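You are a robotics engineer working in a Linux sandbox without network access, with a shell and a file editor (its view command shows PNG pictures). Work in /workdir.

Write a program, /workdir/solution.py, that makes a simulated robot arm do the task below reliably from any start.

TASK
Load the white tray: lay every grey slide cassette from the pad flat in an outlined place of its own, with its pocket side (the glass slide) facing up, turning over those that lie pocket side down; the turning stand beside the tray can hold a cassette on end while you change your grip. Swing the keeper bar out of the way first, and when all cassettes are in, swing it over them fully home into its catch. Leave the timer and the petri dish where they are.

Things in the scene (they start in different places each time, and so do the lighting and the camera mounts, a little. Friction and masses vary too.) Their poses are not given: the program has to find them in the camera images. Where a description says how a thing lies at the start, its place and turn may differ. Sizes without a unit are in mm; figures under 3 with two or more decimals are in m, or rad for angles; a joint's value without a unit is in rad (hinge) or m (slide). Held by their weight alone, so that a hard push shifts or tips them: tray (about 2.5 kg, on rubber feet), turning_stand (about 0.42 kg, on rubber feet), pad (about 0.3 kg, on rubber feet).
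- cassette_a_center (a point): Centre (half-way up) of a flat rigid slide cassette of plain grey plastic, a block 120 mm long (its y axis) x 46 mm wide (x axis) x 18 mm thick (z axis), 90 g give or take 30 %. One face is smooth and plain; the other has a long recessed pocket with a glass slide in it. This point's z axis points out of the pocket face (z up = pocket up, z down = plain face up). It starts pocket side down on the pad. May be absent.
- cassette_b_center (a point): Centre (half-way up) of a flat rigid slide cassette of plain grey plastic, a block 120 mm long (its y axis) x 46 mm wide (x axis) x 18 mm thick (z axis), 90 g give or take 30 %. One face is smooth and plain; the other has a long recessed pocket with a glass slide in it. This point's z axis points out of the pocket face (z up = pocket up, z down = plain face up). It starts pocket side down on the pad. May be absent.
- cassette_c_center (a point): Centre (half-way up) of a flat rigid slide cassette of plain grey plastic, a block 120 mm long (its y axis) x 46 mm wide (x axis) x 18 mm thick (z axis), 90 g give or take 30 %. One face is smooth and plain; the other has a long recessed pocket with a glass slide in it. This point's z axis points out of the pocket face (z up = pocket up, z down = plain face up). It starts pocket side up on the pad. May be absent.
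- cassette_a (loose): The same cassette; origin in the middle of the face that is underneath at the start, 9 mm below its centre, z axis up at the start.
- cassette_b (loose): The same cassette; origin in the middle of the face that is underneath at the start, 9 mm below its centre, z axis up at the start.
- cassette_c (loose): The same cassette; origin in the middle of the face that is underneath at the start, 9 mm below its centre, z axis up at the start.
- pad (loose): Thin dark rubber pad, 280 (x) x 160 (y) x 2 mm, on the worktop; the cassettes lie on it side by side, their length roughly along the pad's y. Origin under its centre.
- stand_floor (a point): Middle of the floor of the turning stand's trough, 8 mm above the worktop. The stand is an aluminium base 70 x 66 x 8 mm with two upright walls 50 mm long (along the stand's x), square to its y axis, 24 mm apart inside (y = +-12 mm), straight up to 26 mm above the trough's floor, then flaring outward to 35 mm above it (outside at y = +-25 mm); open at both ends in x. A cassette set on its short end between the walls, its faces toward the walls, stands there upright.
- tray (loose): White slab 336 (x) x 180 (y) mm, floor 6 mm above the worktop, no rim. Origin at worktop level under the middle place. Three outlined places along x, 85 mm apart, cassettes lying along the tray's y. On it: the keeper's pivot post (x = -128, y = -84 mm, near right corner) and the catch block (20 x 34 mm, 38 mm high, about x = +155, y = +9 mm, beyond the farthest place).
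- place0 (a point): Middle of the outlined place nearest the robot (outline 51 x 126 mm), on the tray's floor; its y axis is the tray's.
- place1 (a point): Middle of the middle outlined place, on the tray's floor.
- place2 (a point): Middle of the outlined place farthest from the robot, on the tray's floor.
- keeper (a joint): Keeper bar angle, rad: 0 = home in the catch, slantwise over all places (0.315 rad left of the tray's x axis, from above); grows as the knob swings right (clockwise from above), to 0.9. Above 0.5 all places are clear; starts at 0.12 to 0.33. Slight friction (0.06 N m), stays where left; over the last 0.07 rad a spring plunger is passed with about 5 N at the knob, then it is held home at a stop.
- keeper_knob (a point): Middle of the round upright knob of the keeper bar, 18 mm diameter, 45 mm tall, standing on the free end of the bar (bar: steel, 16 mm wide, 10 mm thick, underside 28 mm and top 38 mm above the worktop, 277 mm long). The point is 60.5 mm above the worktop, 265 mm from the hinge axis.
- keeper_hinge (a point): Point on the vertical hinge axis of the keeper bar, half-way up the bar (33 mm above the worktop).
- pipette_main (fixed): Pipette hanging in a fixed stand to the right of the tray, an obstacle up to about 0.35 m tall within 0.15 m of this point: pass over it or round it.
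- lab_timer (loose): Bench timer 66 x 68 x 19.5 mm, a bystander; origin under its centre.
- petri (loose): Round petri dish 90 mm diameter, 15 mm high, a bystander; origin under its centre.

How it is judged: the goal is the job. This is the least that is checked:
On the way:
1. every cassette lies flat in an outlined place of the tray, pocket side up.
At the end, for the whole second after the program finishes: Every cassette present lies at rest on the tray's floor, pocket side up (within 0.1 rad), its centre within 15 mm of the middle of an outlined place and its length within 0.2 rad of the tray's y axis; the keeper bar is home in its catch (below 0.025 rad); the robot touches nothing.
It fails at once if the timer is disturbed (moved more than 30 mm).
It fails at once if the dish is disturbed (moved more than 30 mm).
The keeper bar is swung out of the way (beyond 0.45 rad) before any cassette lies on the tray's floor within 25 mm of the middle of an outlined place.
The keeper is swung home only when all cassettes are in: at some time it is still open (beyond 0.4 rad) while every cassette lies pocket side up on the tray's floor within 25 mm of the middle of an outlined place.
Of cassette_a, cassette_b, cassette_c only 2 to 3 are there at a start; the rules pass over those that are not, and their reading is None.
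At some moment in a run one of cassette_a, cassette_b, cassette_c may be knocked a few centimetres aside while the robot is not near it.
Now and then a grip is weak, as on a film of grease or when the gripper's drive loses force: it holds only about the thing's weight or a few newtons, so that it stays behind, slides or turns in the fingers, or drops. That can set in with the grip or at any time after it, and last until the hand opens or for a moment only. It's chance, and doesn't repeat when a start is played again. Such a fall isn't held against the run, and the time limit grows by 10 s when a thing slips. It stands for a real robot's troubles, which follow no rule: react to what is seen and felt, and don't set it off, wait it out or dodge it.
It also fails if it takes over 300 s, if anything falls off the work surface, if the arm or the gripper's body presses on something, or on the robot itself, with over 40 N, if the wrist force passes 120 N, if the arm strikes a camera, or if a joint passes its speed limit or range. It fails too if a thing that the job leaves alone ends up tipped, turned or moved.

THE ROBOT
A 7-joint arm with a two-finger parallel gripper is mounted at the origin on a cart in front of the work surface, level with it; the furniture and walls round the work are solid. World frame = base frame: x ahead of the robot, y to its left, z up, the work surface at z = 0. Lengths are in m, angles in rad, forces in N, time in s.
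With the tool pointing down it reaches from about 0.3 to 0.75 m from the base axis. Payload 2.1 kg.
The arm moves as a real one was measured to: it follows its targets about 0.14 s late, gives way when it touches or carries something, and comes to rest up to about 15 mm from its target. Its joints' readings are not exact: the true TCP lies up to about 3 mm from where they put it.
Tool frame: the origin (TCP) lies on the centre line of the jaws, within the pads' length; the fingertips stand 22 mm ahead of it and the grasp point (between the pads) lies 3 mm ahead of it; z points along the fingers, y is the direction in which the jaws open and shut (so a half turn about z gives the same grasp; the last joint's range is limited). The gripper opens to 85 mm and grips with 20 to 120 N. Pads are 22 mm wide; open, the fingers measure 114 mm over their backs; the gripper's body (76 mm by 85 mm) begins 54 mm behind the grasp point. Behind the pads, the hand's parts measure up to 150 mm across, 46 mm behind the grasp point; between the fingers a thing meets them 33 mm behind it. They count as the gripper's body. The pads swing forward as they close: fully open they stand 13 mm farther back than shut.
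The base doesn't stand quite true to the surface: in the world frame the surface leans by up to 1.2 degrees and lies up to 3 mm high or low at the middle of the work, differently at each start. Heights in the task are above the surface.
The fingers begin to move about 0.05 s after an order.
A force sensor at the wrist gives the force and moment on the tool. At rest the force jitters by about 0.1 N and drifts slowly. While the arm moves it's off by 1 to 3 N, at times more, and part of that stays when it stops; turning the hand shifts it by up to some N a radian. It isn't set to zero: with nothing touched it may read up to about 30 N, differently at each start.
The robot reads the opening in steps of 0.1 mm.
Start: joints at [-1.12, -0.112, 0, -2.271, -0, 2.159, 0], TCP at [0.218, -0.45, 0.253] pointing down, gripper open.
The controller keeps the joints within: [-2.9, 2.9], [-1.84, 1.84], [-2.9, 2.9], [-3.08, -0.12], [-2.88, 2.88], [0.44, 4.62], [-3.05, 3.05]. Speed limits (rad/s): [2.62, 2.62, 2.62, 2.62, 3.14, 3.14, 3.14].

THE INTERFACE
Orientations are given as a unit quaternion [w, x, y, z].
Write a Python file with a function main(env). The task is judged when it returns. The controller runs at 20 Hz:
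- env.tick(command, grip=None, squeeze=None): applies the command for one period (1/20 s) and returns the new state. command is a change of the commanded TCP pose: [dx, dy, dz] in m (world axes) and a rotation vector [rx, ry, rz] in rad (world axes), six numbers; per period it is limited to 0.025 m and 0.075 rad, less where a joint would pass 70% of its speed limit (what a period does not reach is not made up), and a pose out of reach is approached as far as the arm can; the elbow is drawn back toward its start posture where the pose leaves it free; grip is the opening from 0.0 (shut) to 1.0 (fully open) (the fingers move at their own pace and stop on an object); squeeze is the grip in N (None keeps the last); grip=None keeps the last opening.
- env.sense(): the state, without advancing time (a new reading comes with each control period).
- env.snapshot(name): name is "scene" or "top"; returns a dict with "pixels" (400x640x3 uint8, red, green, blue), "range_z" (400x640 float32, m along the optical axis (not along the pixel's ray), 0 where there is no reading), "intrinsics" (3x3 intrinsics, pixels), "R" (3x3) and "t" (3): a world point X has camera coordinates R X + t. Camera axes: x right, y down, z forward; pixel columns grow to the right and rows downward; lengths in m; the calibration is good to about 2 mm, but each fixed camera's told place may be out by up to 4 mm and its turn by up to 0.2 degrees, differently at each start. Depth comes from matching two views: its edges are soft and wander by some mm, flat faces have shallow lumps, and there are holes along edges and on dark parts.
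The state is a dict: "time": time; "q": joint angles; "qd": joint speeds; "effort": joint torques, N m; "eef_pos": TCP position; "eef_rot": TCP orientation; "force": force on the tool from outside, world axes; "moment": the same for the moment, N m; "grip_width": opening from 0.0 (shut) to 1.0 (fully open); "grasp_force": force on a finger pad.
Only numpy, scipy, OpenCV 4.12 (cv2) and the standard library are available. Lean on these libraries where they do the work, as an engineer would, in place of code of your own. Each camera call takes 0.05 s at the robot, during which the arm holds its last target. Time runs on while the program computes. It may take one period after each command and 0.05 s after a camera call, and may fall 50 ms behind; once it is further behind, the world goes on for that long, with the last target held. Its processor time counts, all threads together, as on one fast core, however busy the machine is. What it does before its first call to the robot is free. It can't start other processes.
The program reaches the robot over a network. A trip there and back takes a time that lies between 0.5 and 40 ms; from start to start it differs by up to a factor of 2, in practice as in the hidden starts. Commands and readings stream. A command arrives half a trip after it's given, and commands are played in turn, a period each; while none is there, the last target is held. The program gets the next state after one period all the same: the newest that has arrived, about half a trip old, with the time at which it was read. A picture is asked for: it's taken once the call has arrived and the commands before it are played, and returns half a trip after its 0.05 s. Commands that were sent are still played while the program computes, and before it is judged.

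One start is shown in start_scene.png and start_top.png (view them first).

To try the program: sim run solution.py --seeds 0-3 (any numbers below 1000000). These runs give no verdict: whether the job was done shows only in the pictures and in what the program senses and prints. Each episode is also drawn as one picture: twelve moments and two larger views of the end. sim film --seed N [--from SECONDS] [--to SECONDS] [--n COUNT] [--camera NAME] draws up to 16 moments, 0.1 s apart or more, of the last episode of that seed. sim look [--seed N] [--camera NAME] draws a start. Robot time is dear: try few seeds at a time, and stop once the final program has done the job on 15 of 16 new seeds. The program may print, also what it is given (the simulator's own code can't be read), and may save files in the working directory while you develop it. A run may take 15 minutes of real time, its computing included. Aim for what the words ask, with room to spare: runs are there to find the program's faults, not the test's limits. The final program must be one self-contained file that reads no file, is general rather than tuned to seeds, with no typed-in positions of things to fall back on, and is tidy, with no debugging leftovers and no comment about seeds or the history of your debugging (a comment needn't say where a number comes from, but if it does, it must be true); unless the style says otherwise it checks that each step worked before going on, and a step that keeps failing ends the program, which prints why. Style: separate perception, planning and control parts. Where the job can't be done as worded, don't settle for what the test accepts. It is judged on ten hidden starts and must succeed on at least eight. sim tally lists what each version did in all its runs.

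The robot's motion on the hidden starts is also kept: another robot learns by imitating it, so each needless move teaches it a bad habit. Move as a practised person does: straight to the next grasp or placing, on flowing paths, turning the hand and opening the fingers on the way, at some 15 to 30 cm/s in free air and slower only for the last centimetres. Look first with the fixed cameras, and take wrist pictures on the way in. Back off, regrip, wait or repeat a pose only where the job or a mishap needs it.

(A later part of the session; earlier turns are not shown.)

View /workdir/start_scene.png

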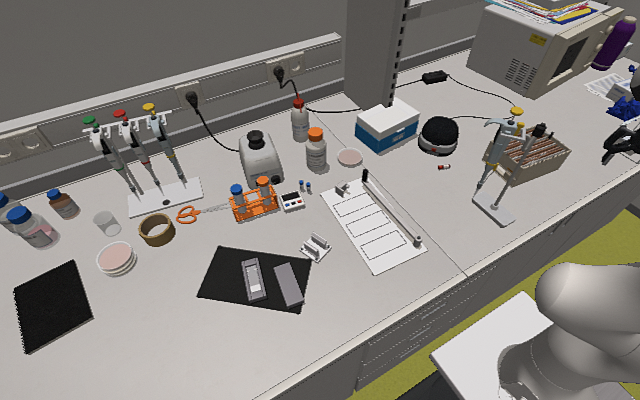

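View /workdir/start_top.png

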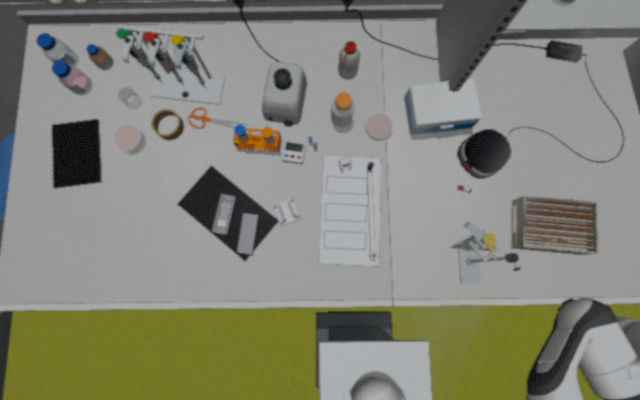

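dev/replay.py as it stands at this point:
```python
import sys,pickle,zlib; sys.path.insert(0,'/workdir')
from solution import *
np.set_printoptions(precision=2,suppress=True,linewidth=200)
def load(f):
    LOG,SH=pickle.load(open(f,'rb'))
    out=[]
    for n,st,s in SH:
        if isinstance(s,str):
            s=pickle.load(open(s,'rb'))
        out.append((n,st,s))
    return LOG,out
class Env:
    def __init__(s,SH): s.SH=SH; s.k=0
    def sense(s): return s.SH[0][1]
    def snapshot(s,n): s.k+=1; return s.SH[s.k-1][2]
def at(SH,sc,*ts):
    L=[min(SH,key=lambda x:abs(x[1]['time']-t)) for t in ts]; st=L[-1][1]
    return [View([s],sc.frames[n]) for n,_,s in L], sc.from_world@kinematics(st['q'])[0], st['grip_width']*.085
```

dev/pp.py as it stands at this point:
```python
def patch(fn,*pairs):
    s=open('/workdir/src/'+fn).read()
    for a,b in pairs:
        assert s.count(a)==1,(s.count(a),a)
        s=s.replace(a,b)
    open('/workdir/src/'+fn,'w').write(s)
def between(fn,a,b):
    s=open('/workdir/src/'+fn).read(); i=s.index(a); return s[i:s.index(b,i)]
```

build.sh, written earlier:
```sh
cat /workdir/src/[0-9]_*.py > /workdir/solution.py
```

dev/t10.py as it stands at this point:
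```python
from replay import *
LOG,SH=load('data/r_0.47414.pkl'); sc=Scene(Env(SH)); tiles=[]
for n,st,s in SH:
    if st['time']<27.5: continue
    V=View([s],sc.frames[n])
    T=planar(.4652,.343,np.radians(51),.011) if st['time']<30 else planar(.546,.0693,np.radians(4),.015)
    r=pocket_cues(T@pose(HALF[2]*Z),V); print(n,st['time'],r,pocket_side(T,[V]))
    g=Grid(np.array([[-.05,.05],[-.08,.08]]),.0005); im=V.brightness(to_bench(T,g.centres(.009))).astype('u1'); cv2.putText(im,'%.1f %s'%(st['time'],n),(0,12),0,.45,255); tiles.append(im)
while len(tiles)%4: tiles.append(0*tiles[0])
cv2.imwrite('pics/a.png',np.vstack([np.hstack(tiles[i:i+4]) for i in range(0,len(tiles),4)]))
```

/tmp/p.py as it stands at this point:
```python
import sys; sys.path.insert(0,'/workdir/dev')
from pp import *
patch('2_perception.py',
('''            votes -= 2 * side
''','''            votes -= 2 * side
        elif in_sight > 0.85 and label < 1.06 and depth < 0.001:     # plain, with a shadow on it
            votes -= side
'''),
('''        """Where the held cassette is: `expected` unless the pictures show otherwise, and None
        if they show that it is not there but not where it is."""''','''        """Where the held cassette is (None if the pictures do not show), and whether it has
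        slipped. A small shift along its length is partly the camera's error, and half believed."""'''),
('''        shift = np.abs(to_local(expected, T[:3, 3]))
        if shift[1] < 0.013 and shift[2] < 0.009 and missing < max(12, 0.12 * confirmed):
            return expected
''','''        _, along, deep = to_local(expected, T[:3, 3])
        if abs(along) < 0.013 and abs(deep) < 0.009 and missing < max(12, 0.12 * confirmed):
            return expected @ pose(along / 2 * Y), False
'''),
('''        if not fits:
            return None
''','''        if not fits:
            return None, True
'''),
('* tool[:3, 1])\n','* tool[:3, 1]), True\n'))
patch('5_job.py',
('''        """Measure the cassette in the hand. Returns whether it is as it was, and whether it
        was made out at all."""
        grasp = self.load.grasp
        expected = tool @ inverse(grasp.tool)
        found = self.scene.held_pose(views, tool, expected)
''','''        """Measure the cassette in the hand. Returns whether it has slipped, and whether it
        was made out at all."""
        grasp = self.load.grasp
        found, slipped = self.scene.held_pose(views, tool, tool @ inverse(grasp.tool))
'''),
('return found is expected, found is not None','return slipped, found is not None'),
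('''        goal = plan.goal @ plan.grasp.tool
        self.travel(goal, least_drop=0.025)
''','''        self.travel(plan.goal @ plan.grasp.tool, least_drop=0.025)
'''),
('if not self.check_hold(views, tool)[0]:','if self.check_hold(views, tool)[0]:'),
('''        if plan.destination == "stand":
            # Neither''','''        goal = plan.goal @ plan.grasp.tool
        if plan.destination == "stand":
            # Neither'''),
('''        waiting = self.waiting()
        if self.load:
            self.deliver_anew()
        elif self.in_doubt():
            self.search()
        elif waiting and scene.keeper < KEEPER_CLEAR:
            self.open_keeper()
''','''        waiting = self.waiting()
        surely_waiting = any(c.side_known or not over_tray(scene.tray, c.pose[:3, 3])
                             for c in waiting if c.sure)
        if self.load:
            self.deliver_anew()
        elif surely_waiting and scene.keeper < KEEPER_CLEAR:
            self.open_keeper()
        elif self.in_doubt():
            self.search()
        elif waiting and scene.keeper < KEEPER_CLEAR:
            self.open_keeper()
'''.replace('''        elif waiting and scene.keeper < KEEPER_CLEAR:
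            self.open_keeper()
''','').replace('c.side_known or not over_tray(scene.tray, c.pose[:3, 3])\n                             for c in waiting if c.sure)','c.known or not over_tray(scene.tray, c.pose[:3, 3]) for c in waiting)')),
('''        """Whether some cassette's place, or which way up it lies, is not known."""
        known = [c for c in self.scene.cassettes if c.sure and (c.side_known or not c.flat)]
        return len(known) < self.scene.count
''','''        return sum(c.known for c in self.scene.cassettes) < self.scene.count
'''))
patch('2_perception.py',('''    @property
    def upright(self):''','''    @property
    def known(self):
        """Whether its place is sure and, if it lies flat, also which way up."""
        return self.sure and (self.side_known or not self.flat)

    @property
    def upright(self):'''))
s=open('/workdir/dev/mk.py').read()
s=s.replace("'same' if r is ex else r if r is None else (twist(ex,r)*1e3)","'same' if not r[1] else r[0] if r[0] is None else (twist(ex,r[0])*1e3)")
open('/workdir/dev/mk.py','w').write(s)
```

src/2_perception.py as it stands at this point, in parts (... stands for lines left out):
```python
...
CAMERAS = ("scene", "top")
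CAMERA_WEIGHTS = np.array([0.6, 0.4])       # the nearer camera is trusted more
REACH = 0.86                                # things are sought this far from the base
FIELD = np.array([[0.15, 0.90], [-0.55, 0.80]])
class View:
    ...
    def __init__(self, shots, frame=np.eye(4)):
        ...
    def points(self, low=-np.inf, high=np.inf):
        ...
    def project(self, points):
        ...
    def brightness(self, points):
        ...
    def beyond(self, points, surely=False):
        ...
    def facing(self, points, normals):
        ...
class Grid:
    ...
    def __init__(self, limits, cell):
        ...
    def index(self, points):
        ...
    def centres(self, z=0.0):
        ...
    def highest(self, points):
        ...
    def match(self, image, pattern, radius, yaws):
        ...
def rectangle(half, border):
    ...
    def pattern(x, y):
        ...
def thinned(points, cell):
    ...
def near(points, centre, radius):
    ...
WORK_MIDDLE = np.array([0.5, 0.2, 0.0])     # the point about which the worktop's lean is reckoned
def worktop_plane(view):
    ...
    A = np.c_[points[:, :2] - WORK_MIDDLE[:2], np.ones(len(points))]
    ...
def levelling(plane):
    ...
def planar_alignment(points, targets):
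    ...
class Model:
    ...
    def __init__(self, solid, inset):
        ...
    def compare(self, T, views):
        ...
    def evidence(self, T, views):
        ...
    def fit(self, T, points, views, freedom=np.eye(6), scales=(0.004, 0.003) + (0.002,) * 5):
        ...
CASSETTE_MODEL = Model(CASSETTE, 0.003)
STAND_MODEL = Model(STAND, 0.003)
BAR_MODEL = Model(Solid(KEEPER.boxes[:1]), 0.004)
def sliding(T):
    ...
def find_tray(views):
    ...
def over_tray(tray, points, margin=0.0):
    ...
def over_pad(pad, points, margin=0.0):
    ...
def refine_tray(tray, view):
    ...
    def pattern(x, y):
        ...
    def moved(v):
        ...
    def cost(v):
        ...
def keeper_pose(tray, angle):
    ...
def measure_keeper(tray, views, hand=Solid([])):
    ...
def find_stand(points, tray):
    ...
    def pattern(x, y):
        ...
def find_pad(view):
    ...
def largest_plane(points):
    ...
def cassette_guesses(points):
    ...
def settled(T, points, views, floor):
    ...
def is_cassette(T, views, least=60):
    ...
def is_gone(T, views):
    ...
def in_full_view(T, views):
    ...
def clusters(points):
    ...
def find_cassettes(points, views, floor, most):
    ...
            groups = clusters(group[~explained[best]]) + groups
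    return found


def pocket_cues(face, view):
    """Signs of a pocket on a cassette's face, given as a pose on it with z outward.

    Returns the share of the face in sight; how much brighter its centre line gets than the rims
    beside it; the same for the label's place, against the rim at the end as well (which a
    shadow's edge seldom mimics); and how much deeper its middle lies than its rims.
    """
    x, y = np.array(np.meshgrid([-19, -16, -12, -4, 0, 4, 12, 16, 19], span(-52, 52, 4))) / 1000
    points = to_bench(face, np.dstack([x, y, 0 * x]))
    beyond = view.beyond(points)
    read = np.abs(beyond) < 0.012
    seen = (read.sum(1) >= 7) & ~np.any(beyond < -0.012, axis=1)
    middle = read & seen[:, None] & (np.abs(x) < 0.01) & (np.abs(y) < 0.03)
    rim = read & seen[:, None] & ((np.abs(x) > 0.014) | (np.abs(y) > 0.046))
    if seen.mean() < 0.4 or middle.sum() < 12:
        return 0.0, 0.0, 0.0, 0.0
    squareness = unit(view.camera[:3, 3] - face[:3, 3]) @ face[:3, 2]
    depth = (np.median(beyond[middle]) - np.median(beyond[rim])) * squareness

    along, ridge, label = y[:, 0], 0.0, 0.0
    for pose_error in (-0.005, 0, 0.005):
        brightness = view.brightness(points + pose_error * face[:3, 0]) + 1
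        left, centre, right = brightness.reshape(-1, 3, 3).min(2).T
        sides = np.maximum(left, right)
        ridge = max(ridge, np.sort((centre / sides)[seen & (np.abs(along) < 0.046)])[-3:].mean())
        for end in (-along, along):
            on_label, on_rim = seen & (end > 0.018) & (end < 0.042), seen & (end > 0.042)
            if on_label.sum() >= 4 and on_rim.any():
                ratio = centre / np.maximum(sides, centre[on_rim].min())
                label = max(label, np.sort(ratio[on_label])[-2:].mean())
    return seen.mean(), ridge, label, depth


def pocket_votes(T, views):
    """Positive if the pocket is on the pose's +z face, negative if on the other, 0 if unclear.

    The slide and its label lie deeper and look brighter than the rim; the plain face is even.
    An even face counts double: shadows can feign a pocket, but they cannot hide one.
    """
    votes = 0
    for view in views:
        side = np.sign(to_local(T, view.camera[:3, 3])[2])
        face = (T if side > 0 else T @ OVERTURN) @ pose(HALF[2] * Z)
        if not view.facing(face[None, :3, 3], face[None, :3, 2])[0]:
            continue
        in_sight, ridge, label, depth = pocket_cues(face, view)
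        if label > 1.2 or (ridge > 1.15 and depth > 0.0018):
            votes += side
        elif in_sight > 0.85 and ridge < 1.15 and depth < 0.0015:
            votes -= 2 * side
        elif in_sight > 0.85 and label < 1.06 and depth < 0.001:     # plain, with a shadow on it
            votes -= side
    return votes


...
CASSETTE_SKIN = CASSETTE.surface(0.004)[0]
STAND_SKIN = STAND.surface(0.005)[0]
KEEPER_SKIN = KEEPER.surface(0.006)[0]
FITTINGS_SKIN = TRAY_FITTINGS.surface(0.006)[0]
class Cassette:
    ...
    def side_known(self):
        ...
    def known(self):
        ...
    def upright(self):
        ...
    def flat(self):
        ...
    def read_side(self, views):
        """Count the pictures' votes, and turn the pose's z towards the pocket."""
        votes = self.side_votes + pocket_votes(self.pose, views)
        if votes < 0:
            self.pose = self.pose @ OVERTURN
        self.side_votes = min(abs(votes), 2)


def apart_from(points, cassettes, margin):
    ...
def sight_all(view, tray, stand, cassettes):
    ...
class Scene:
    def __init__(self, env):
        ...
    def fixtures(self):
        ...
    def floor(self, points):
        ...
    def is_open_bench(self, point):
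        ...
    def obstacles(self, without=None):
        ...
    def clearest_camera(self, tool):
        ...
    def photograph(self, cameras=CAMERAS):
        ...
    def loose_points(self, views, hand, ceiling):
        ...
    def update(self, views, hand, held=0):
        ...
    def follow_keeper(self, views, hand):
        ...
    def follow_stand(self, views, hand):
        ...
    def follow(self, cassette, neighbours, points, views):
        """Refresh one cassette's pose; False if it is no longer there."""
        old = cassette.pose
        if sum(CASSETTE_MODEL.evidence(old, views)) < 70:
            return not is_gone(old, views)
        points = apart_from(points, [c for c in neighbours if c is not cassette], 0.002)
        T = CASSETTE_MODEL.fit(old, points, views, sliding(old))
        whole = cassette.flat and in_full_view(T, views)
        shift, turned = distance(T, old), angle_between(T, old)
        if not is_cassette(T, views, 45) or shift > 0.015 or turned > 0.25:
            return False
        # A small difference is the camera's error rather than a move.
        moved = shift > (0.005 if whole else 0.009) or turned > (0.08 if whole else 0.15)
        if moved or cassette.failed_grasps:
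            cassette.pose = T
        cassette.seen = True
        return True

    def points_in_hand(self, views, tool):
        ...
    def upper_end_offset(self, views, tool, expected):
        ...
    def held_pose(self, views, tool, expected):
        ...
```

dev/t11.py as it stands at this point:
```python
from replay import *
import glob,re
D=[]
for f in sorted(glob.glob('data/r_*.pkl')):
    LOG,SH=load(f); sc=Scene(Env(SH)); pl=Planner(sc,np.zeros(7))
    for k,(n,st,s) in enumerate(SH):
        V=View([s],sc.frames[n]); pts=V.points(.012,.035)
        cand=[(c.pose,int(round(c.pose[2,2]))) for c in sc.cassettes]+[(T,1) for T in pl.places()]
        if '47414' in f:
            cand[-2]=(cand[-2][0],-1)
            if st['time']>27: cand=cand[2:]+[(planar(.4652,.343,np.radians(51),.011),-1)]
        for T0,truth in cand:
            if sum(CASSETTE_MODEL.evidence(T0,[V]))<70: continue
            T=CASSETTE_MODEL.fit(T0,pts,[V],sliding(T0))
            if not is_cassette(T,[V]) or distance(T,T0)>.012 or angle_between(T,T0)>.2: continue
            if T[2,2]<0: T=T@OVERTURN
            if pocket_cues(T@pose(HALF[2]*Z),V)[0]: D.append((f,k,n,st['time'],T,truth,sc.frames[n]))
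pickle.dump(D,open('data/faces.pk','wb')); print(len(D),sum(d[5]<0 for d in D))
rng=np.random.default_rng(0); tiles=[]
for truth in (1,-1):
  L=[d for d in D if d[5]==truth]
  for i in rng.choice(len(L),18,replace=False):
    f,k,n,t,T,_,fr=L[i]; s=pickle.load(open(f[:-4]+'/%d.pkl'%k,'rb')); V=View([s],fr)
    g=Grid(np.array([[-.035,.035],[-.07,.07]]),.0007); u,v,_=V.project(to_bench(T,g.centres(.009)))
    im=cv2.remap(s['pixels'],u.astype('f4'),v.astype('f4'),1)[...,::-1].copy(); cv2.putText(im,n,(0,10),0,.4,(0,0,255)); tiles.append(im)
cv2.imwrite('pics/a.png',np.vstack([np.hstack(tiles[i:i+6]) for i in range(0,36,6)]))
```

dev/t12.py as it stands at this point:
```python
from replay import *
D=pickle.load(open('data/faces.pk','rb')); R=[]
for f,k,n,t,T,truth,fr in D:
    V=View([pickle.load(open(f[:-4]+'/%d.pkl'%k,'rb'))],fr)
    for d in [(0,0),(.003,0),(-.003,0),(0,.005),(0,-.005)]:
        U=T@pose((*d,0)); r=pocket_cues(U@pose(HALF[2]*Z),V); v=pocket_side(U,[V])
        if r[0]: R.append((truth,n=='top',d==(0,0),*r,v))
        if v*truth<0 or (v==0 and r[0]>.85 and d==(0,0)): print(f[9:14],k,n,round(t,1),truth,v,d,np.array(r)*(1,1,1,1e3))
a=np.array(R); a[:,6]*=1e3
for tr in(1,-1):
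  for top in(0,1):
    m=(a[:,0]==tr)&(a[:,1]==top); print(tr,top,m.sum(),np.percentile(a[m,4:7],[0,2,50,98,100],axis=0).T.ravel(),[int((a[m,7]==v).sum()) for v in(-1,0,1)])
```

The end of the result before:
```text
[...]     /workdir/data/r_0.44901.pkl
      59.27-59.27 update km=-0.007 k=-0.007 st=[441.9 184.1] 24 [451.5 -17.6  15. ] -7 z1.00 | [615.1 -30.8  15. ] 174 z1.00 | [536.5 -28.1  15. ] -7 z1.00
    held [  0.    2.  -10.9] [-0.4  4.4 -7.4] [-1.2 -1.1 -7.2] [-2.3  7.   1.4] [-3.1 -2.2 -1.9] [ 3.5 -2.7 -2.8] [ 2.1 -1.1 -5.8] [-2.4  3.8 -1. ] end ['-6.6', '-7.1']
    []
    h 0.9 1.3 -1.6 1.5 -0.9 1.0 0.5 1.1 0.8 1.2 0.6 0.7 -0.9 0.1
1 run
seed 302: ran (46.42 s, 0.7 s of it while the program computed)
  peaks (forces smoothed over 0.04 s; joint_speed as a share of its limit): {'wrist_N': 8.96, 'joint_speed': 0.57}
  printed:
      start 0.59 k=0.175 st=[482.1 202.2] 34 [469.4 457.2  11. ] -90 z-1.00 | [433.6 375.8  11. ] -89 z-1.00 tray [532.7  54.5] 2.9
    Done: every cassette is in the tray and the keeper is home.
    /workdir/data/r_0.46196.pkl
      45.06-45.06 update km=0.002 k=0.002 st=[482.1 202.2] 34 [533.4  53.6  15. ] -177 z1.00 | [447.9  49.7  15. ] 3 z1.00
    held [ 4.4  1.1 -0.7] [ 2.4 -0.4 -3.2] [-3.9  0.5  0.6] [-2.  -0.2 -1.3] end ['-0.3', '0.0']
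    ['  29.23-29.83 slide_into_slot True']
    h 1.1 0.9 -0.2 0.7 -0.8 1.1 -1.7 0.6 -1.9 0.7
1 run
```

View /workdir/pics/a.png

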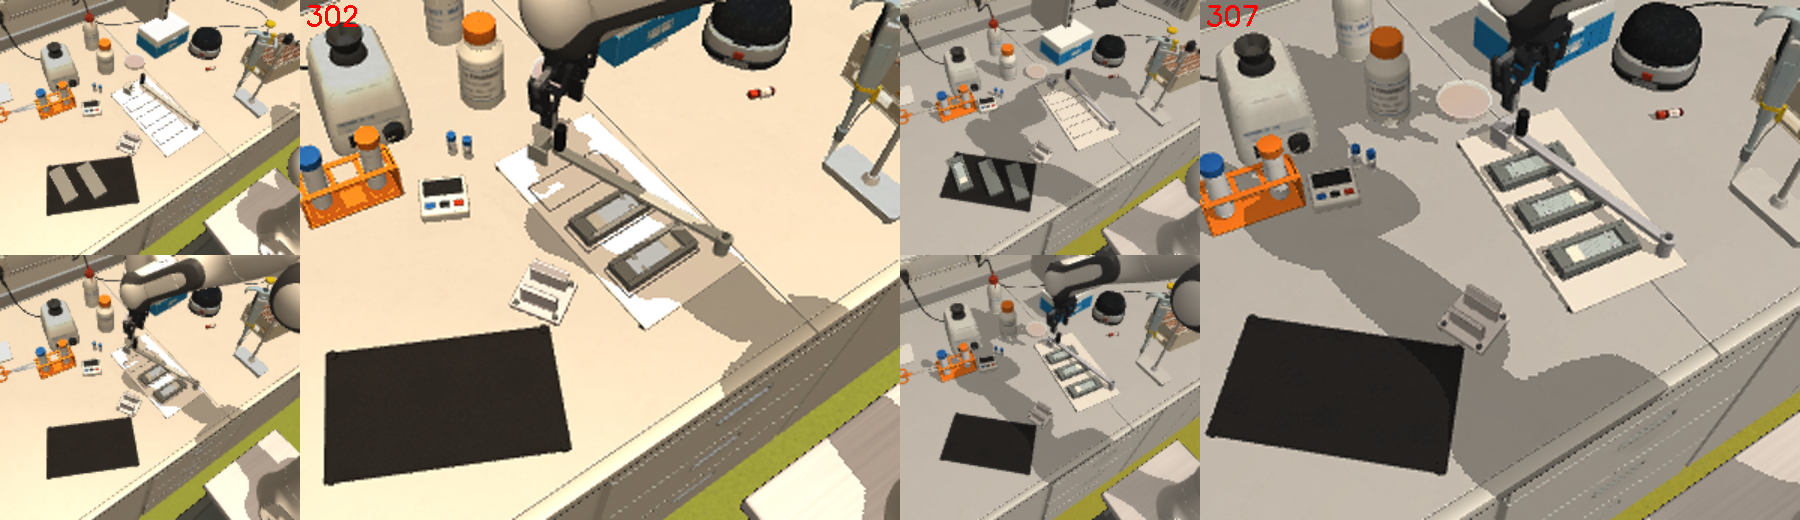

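```bash
cd /workdir && sed -n '5,24p' data/r_0.44901.txt | cut -c1-200; grep -B8 -A4 "^46.3" data/r_0.44901.txt | cut -c1-200
```

```text
  7.25-7.25 next_transfer stand open 66 g=[  0.  -13.9 -14.5] from [449.9 364.7  11. ]
  10.33-10.33 update km=9 k=0.764 st=[441.9 184.1] 24 [393.5 300.4  11. ] -103 z-1.00 | [449.9 364.7  11. ] -98 z-1.00 | [510.  442.4  11. ] 83 z1.00
  10.33-11.08 descend h=1.3 off=[-0.9 -1.3]
  13.63-13.63 held_pose None ev=(15, 4) d=[  0.    2.  -10.9]
13.6 s: the cassette has shifted in the fingers
  13.74-13.74 held_pose same ev=(14, 2) d=[-0.4  4.4 -7.4]
  13.74-13.74 update km=0.757 k=0.764 st=[441.9 184.1] 24 [393.5 300.4  11. ] -103 z-1.00 | [510.  442.4  11. ] 83 z1.00
  14.01-14.01 held_pose same ev=(8, 2) d=[-1.2 -1.1 -7.2]
  14.01-14.01 update km=0.788 k=0.764 st=[441.9 184.1] 24 [393.5 300.4  11. ] -103 z-1.00 | [510.  442.4  11. ] 83 z1.00
  14.01-14.01 upper_end_offset -6.6
  14.01-15.31 descend h=-1.6 off=[ 1.  -0.5]
  15.41-15.41 next_transfer tray open 82 g=[  0.  -13.9  14.5] from [444.2 180.6  68. ]
  17.52-17.52 update km=0.737 k=0.764 st=[441.9 184.1] 24 [393.5 300.4  11. ] -103 z-1.00 | [510.  442.4  11. ] 83 z1.00 | [439.7 185.1  68. ] 25 z-0.00
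17.5 s: the cassette is not where it was
  17.68-17.68 update km=0.758 k=0.764 st=[441.9 184.1] 24 [393.5 300.4  11. ] 77 z1.00 | [510.  442.4  11. ] 83 z1.00 | [439.7 185.1  68. ] 25 z-0.00
  17.68-17.68 next_transfer tray open 82 g=[ 0.  13.9 14.5] from [439.7 185.1  68. ]
  18.09-18.09 update km=0.733 k=0.764 st=[441.9 184.1] 24 [393.5 300.4  11. ] 77 z1.00 | [510.  442.4  11. ] 83 z1.00 | [439.7 185.1  68. ] 25 z-0.00
  18.09-18.79 descend h=1.5 off=[0.3 1.6]
  21.70-21.70 held_pose same ev=(135, 0) d=[-2.3  7.   1.4]
  21.70-21.70 update km=0.757 k=0.764 st=[441.9 184.1] 24 [393.5 300.4  11. ] 77 z1.00 | [510.  442.4  11. ] 83 z1.00
  38.93-38.93 update km=0.762 k=0.764 st=[441.9 184.1] 24 [451.5 -17.6  15. ] -7 z1.00 | [535.9 -28.1  15. ] 173 z-1.00 | [617.1 -38.   15. ] 173 z1.00
  38.93-39.73 descend h=1.2 off=[-0.8 -0.9]
  42.73-42.73 held_pose same ev=(13, 1) d=[ 2.1 -1.1 -5.8]
  42.73-42.73 update km=0.752 k=0.764 st=[441.9 184.1] 24 [451.5 -17.6  15. ] -7 z1.00 | [617.1 -38.   15. ] 173 z1.00
  42.73-42.73 upper_end_offset -7.1
  42.73-44.18 descend h=0.6 off=[ 0.9 -1.1]
  44.28-44.28 next_transfer tray open 82 g=[ 0.  13.9 14.5] from [444.2 179.7  68. ]
  46.34-46.34 update km=0.743 k=0.764 st=[441.9 184.1] 24 [451.5 -17.6  15. ] -7 z1.00 | [617.1 -38.   15. ] 173 z1.00 | [439.8 185.2  68. ] -154 z0.00?
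46.3 s: the cassette is not where it was
  46.52-46.52 update km=0.764 k=0.764 st=[441.9 184.1] 24 [451.5 -17.6  15. ] -7 z1.00 | [617.1 -38.   15. ] 173 z1.00 | [439.8 185.2  68. ] 26 z-0.00
  46.52-46.52 next_transfer tray open 82 g=[ 0.  13.9 14.5] from [439.8 185.2  68. ]
  46.93-46.93 update km=0.736 k=0.764 st=[441.9 184.1] 24 [451.5 -17.6  15. ] -7 z1.00 | [617.1 -38.   15. ] 173 z1.00 | [439.8 185.2  68. ] 26 z-0.00
  46.93-47.68 descend h=0.7 off=[-0.1  0.9]
```

```bash
cd /workdir && export OMP_NUM_THREADS=1 OPENBLAS_NUM_THREADS=1 && cat > dev/t10.py <<'E'
from replay import *
LOG,SH=load('data/r_0.44901.pkl'); sc=Scene(Env(SH)); tiles=[]
for n,st,s in SH:
    if st['time']>26: continue
    V=View([s],sc.frames[n])
    T=planar(.3935,.3004,np.radians(77),.011)
    r=pocket_cues(T@pose(HALF[2]*Z),V); print(n,round(st['time'],1),np.array(r)*(1,1,1,1e3),pocket_votes(T,[V]))
    g=Grid(np.array([[-.05,.05],[-.08,.08]]),.0005); im=V.brightness(to_bench(T,g.centres(.009))).astype('u1'); cv2.putText(im,'%.1f %s'%(st['time'],n),(0,12),0,.45,255); tiles.append(im)
while len(tiles)%4: tiles.append(0*tiles[0])
cv2.imwrite('pics/a.png',np.vstack([np.hstack(tiles[i:i+4]) for i in range(0,len(tiles),4)]))
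E
python3 dev/t10.py
```

View /workdir/pics/a.png

```text
scene 0.1 [ 1.    1.33  1.01 -0.6 ] -1.0
scene 0.1 [ 1.    1.31  1.01 -0.82] -1.0
top 0.2 [ 1.    1.2   1.02 -1.18] -1.0
top 0.2 [ 1.    1.19  1.02 -1.47] -1.0
scene 7.2 [ 1.    1.02  1.01 -0.59] -2.0
scene 10.3 [ 1.    1.4   1.06 -0.9 ] 0
top 13.6 [0. 0. 0. 0.] 0
scene 13.7 [0. 0. 0. 0.] 0
top 13.7 [0. 0. 0. 0.] 0
top 14.0 [0. 0. 0. 0.] 0
scene 17.5 [ 1.    1.38  1.34 -0.34] 1.0
scene 17.6 [ 1.    1.38  1.36 -0.23] 1.0
top 17.7 [ 1.    1.26  1.28 -2.53] 1.0
scene 18.1 [ 1.    1.37  1.38 -0.53] 1.0
top 21.7 [ 1.    1.25  1.22 -1.18] 1.0
scene 22.7 [1.   1.36 1.13 0.85] 0
scene 25.2 [ 0.41  1.12  1.   -1.35] 0
```

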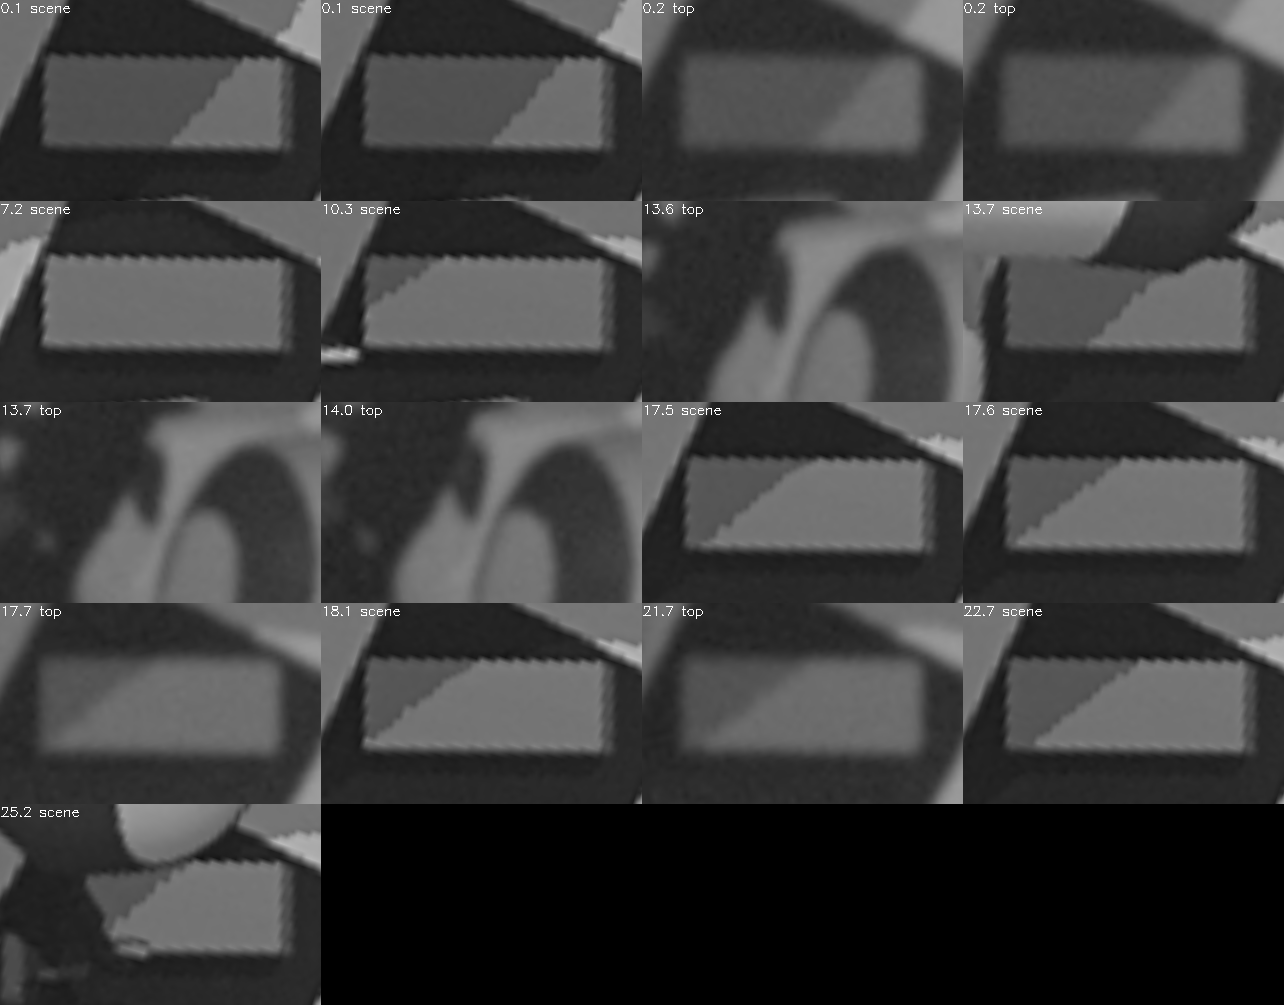

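```bash
cd /workdir && export OMP_NUM_THREADS=1 OPENBLAS_NUM_THREADS=1 && cat > /tmp/p.py <<'E'
import sys; sys.path.insert(0,'/workdir/dev')
from pp import *
patch('2_perception.py',
(between('2_perception.py','    Returns the share of the face','    x, y = np.array(np.meshgrid'),'''    Returns the share of the face in sight; how much brighter its centre line gets than the rims
    beside it (`ridge`); how much brighter than on all four sides (`peak`), which a straight
    shadow's edge cannot mimic; and how much deeper its middle lies than its rims.
    """
'''),
(between('2_perception.py','    along, ridge, label =','def pocket_votes'),'''    ridge = peak = 0.0
    for pose_error in (-0.005, 0, 0.005):
        brightness = view.brightness(points[seen] + pose_error * face[:3, 0]) + 1
        left, centre, right = brightness.reshape(-1, 3, 3).min(2).T
        sides = np.maximum(left, right)
        ends = np.maximum(np.minimum.accumulate(centre), np.minimum.accumulate(centre[::-1])[::-1])
        ridge = max(ridge, np.sort(centre / sides)[-3:].mean())
        peak = max(peak, np.sort(centre / np.maximum(sides, ends))[-2:].mean())
    return seen.mean(), ridge, peak, depth


'''),
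('in_sight, ridge, label, depth =','in_sight, ridge, peak, depth ='),
('if label > 1.2 or (ridge > 1.15 and depth > 0.0018):','if peak > 1.18 or (peak > 1.08 and depth > 0.0018):'),
('label < 1.06 and depth < 0.001:     #','peak < 1.06 and depth < 0.001:      #'),
('''        """Count the pictures' votes, and turn the pose's z towards the pocket."""
''','''        """Count the pictures' votes, and turn the pose's z towards the pocket.

        A known side is only checked again while the pocket is believed to face up.
        """
        if self.side_known and self.pose[2, 2] < 0.7:
            return
'''),
('''        if not is_cassette(T, views, 45) or shift > 0.015 or turned > 0.25:
''','''        there = not is_gone(T, views) if cassette.upright else is_cassette(T, views, 45)
        if not there or shift > 0.015 or turned > 0.25:
'''))
E
python3 /tmp/p.py && sh dev/build.sh && sed -i "s/        if '47414' in f:/        if '44901' in f and st['time']>26 or '45838' in f and 0: continue\n        if '47414' in f:/" dev/t11.py && python3 dev/t11.py && sed -i 's/pocket_side(U,\[V\])/np.sign(pocket_votes(U,[V]))/' dev/t12.py && python3 dev/t12.py
```

```text
1123 459
44656 5 scene 10.0 -1 1.0 (0.003, 0) [ 0.93  2.02  2.04 -1.71]
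44901 14 top 21.7 -1 1.0 (0, 0.005) [ 1.    1.25  1.21 -2.49]
45098 21 top 49.4 1 0 (0, 0) [0.85 1.49 1.17 1.39]
45431 8 top 13.9 -1 1.0 (0, -0.005) [0.78 1.15 1.11 2.13]
47414 5 scene 9.7 -1 1.0 (0, 0.005) [0.74 1.53 1.26 0.59]
48056 6 scene 11.2 -1 0 (0, 0) [1.   1.31 1.01 1.09]
48400 5 scene 9.7 -1 1.0 (0, 0) [ 0.93  1.92  1.51 -1.36]
48400 5 scene 9.7 -1 1.0 (-0.003, 0) [ 0.93  1.99  1.24 -1.52]
48400 5 scene 9.7 -1 1.0 (0, 0.005) [ 0.96  1.96  1.64 -1.9 ]
48400 5 scene 9.7 -1 1.0 (0, -0.005) [ 0.85  1.87  1.46 -1.97]
1 0 2015 [ 1.21  1.63  2.38  3.61  4.6   1.01  1.04  1.89  2.77  3.52 -0.75  0.85  2.68  4.34  5.47] [0, 78, 1937]
1 1 1290 [ 1.17  1.28  1.47  1.97  2.13  1.    1.05  1.44  1.82  2.02 -1.92 -0.5   1.84  3.87  4.71] [0, 43, 1247]
-1 0 1524 [ 0.99  1.    1.02  1.67  2.18  1.    1.    1.01  1.04  2.04 -2.94 -2.05 -0.51  0.67  1.64] [1380, 138, 6]
-1 1 766 [ 1.01  1.03  1.06  1.36  1.7   1.01  1.01  1.02  1.05  1.21 -4.73 -3.56 -1.28  0.91  2.13] [623, 141, 2]
```

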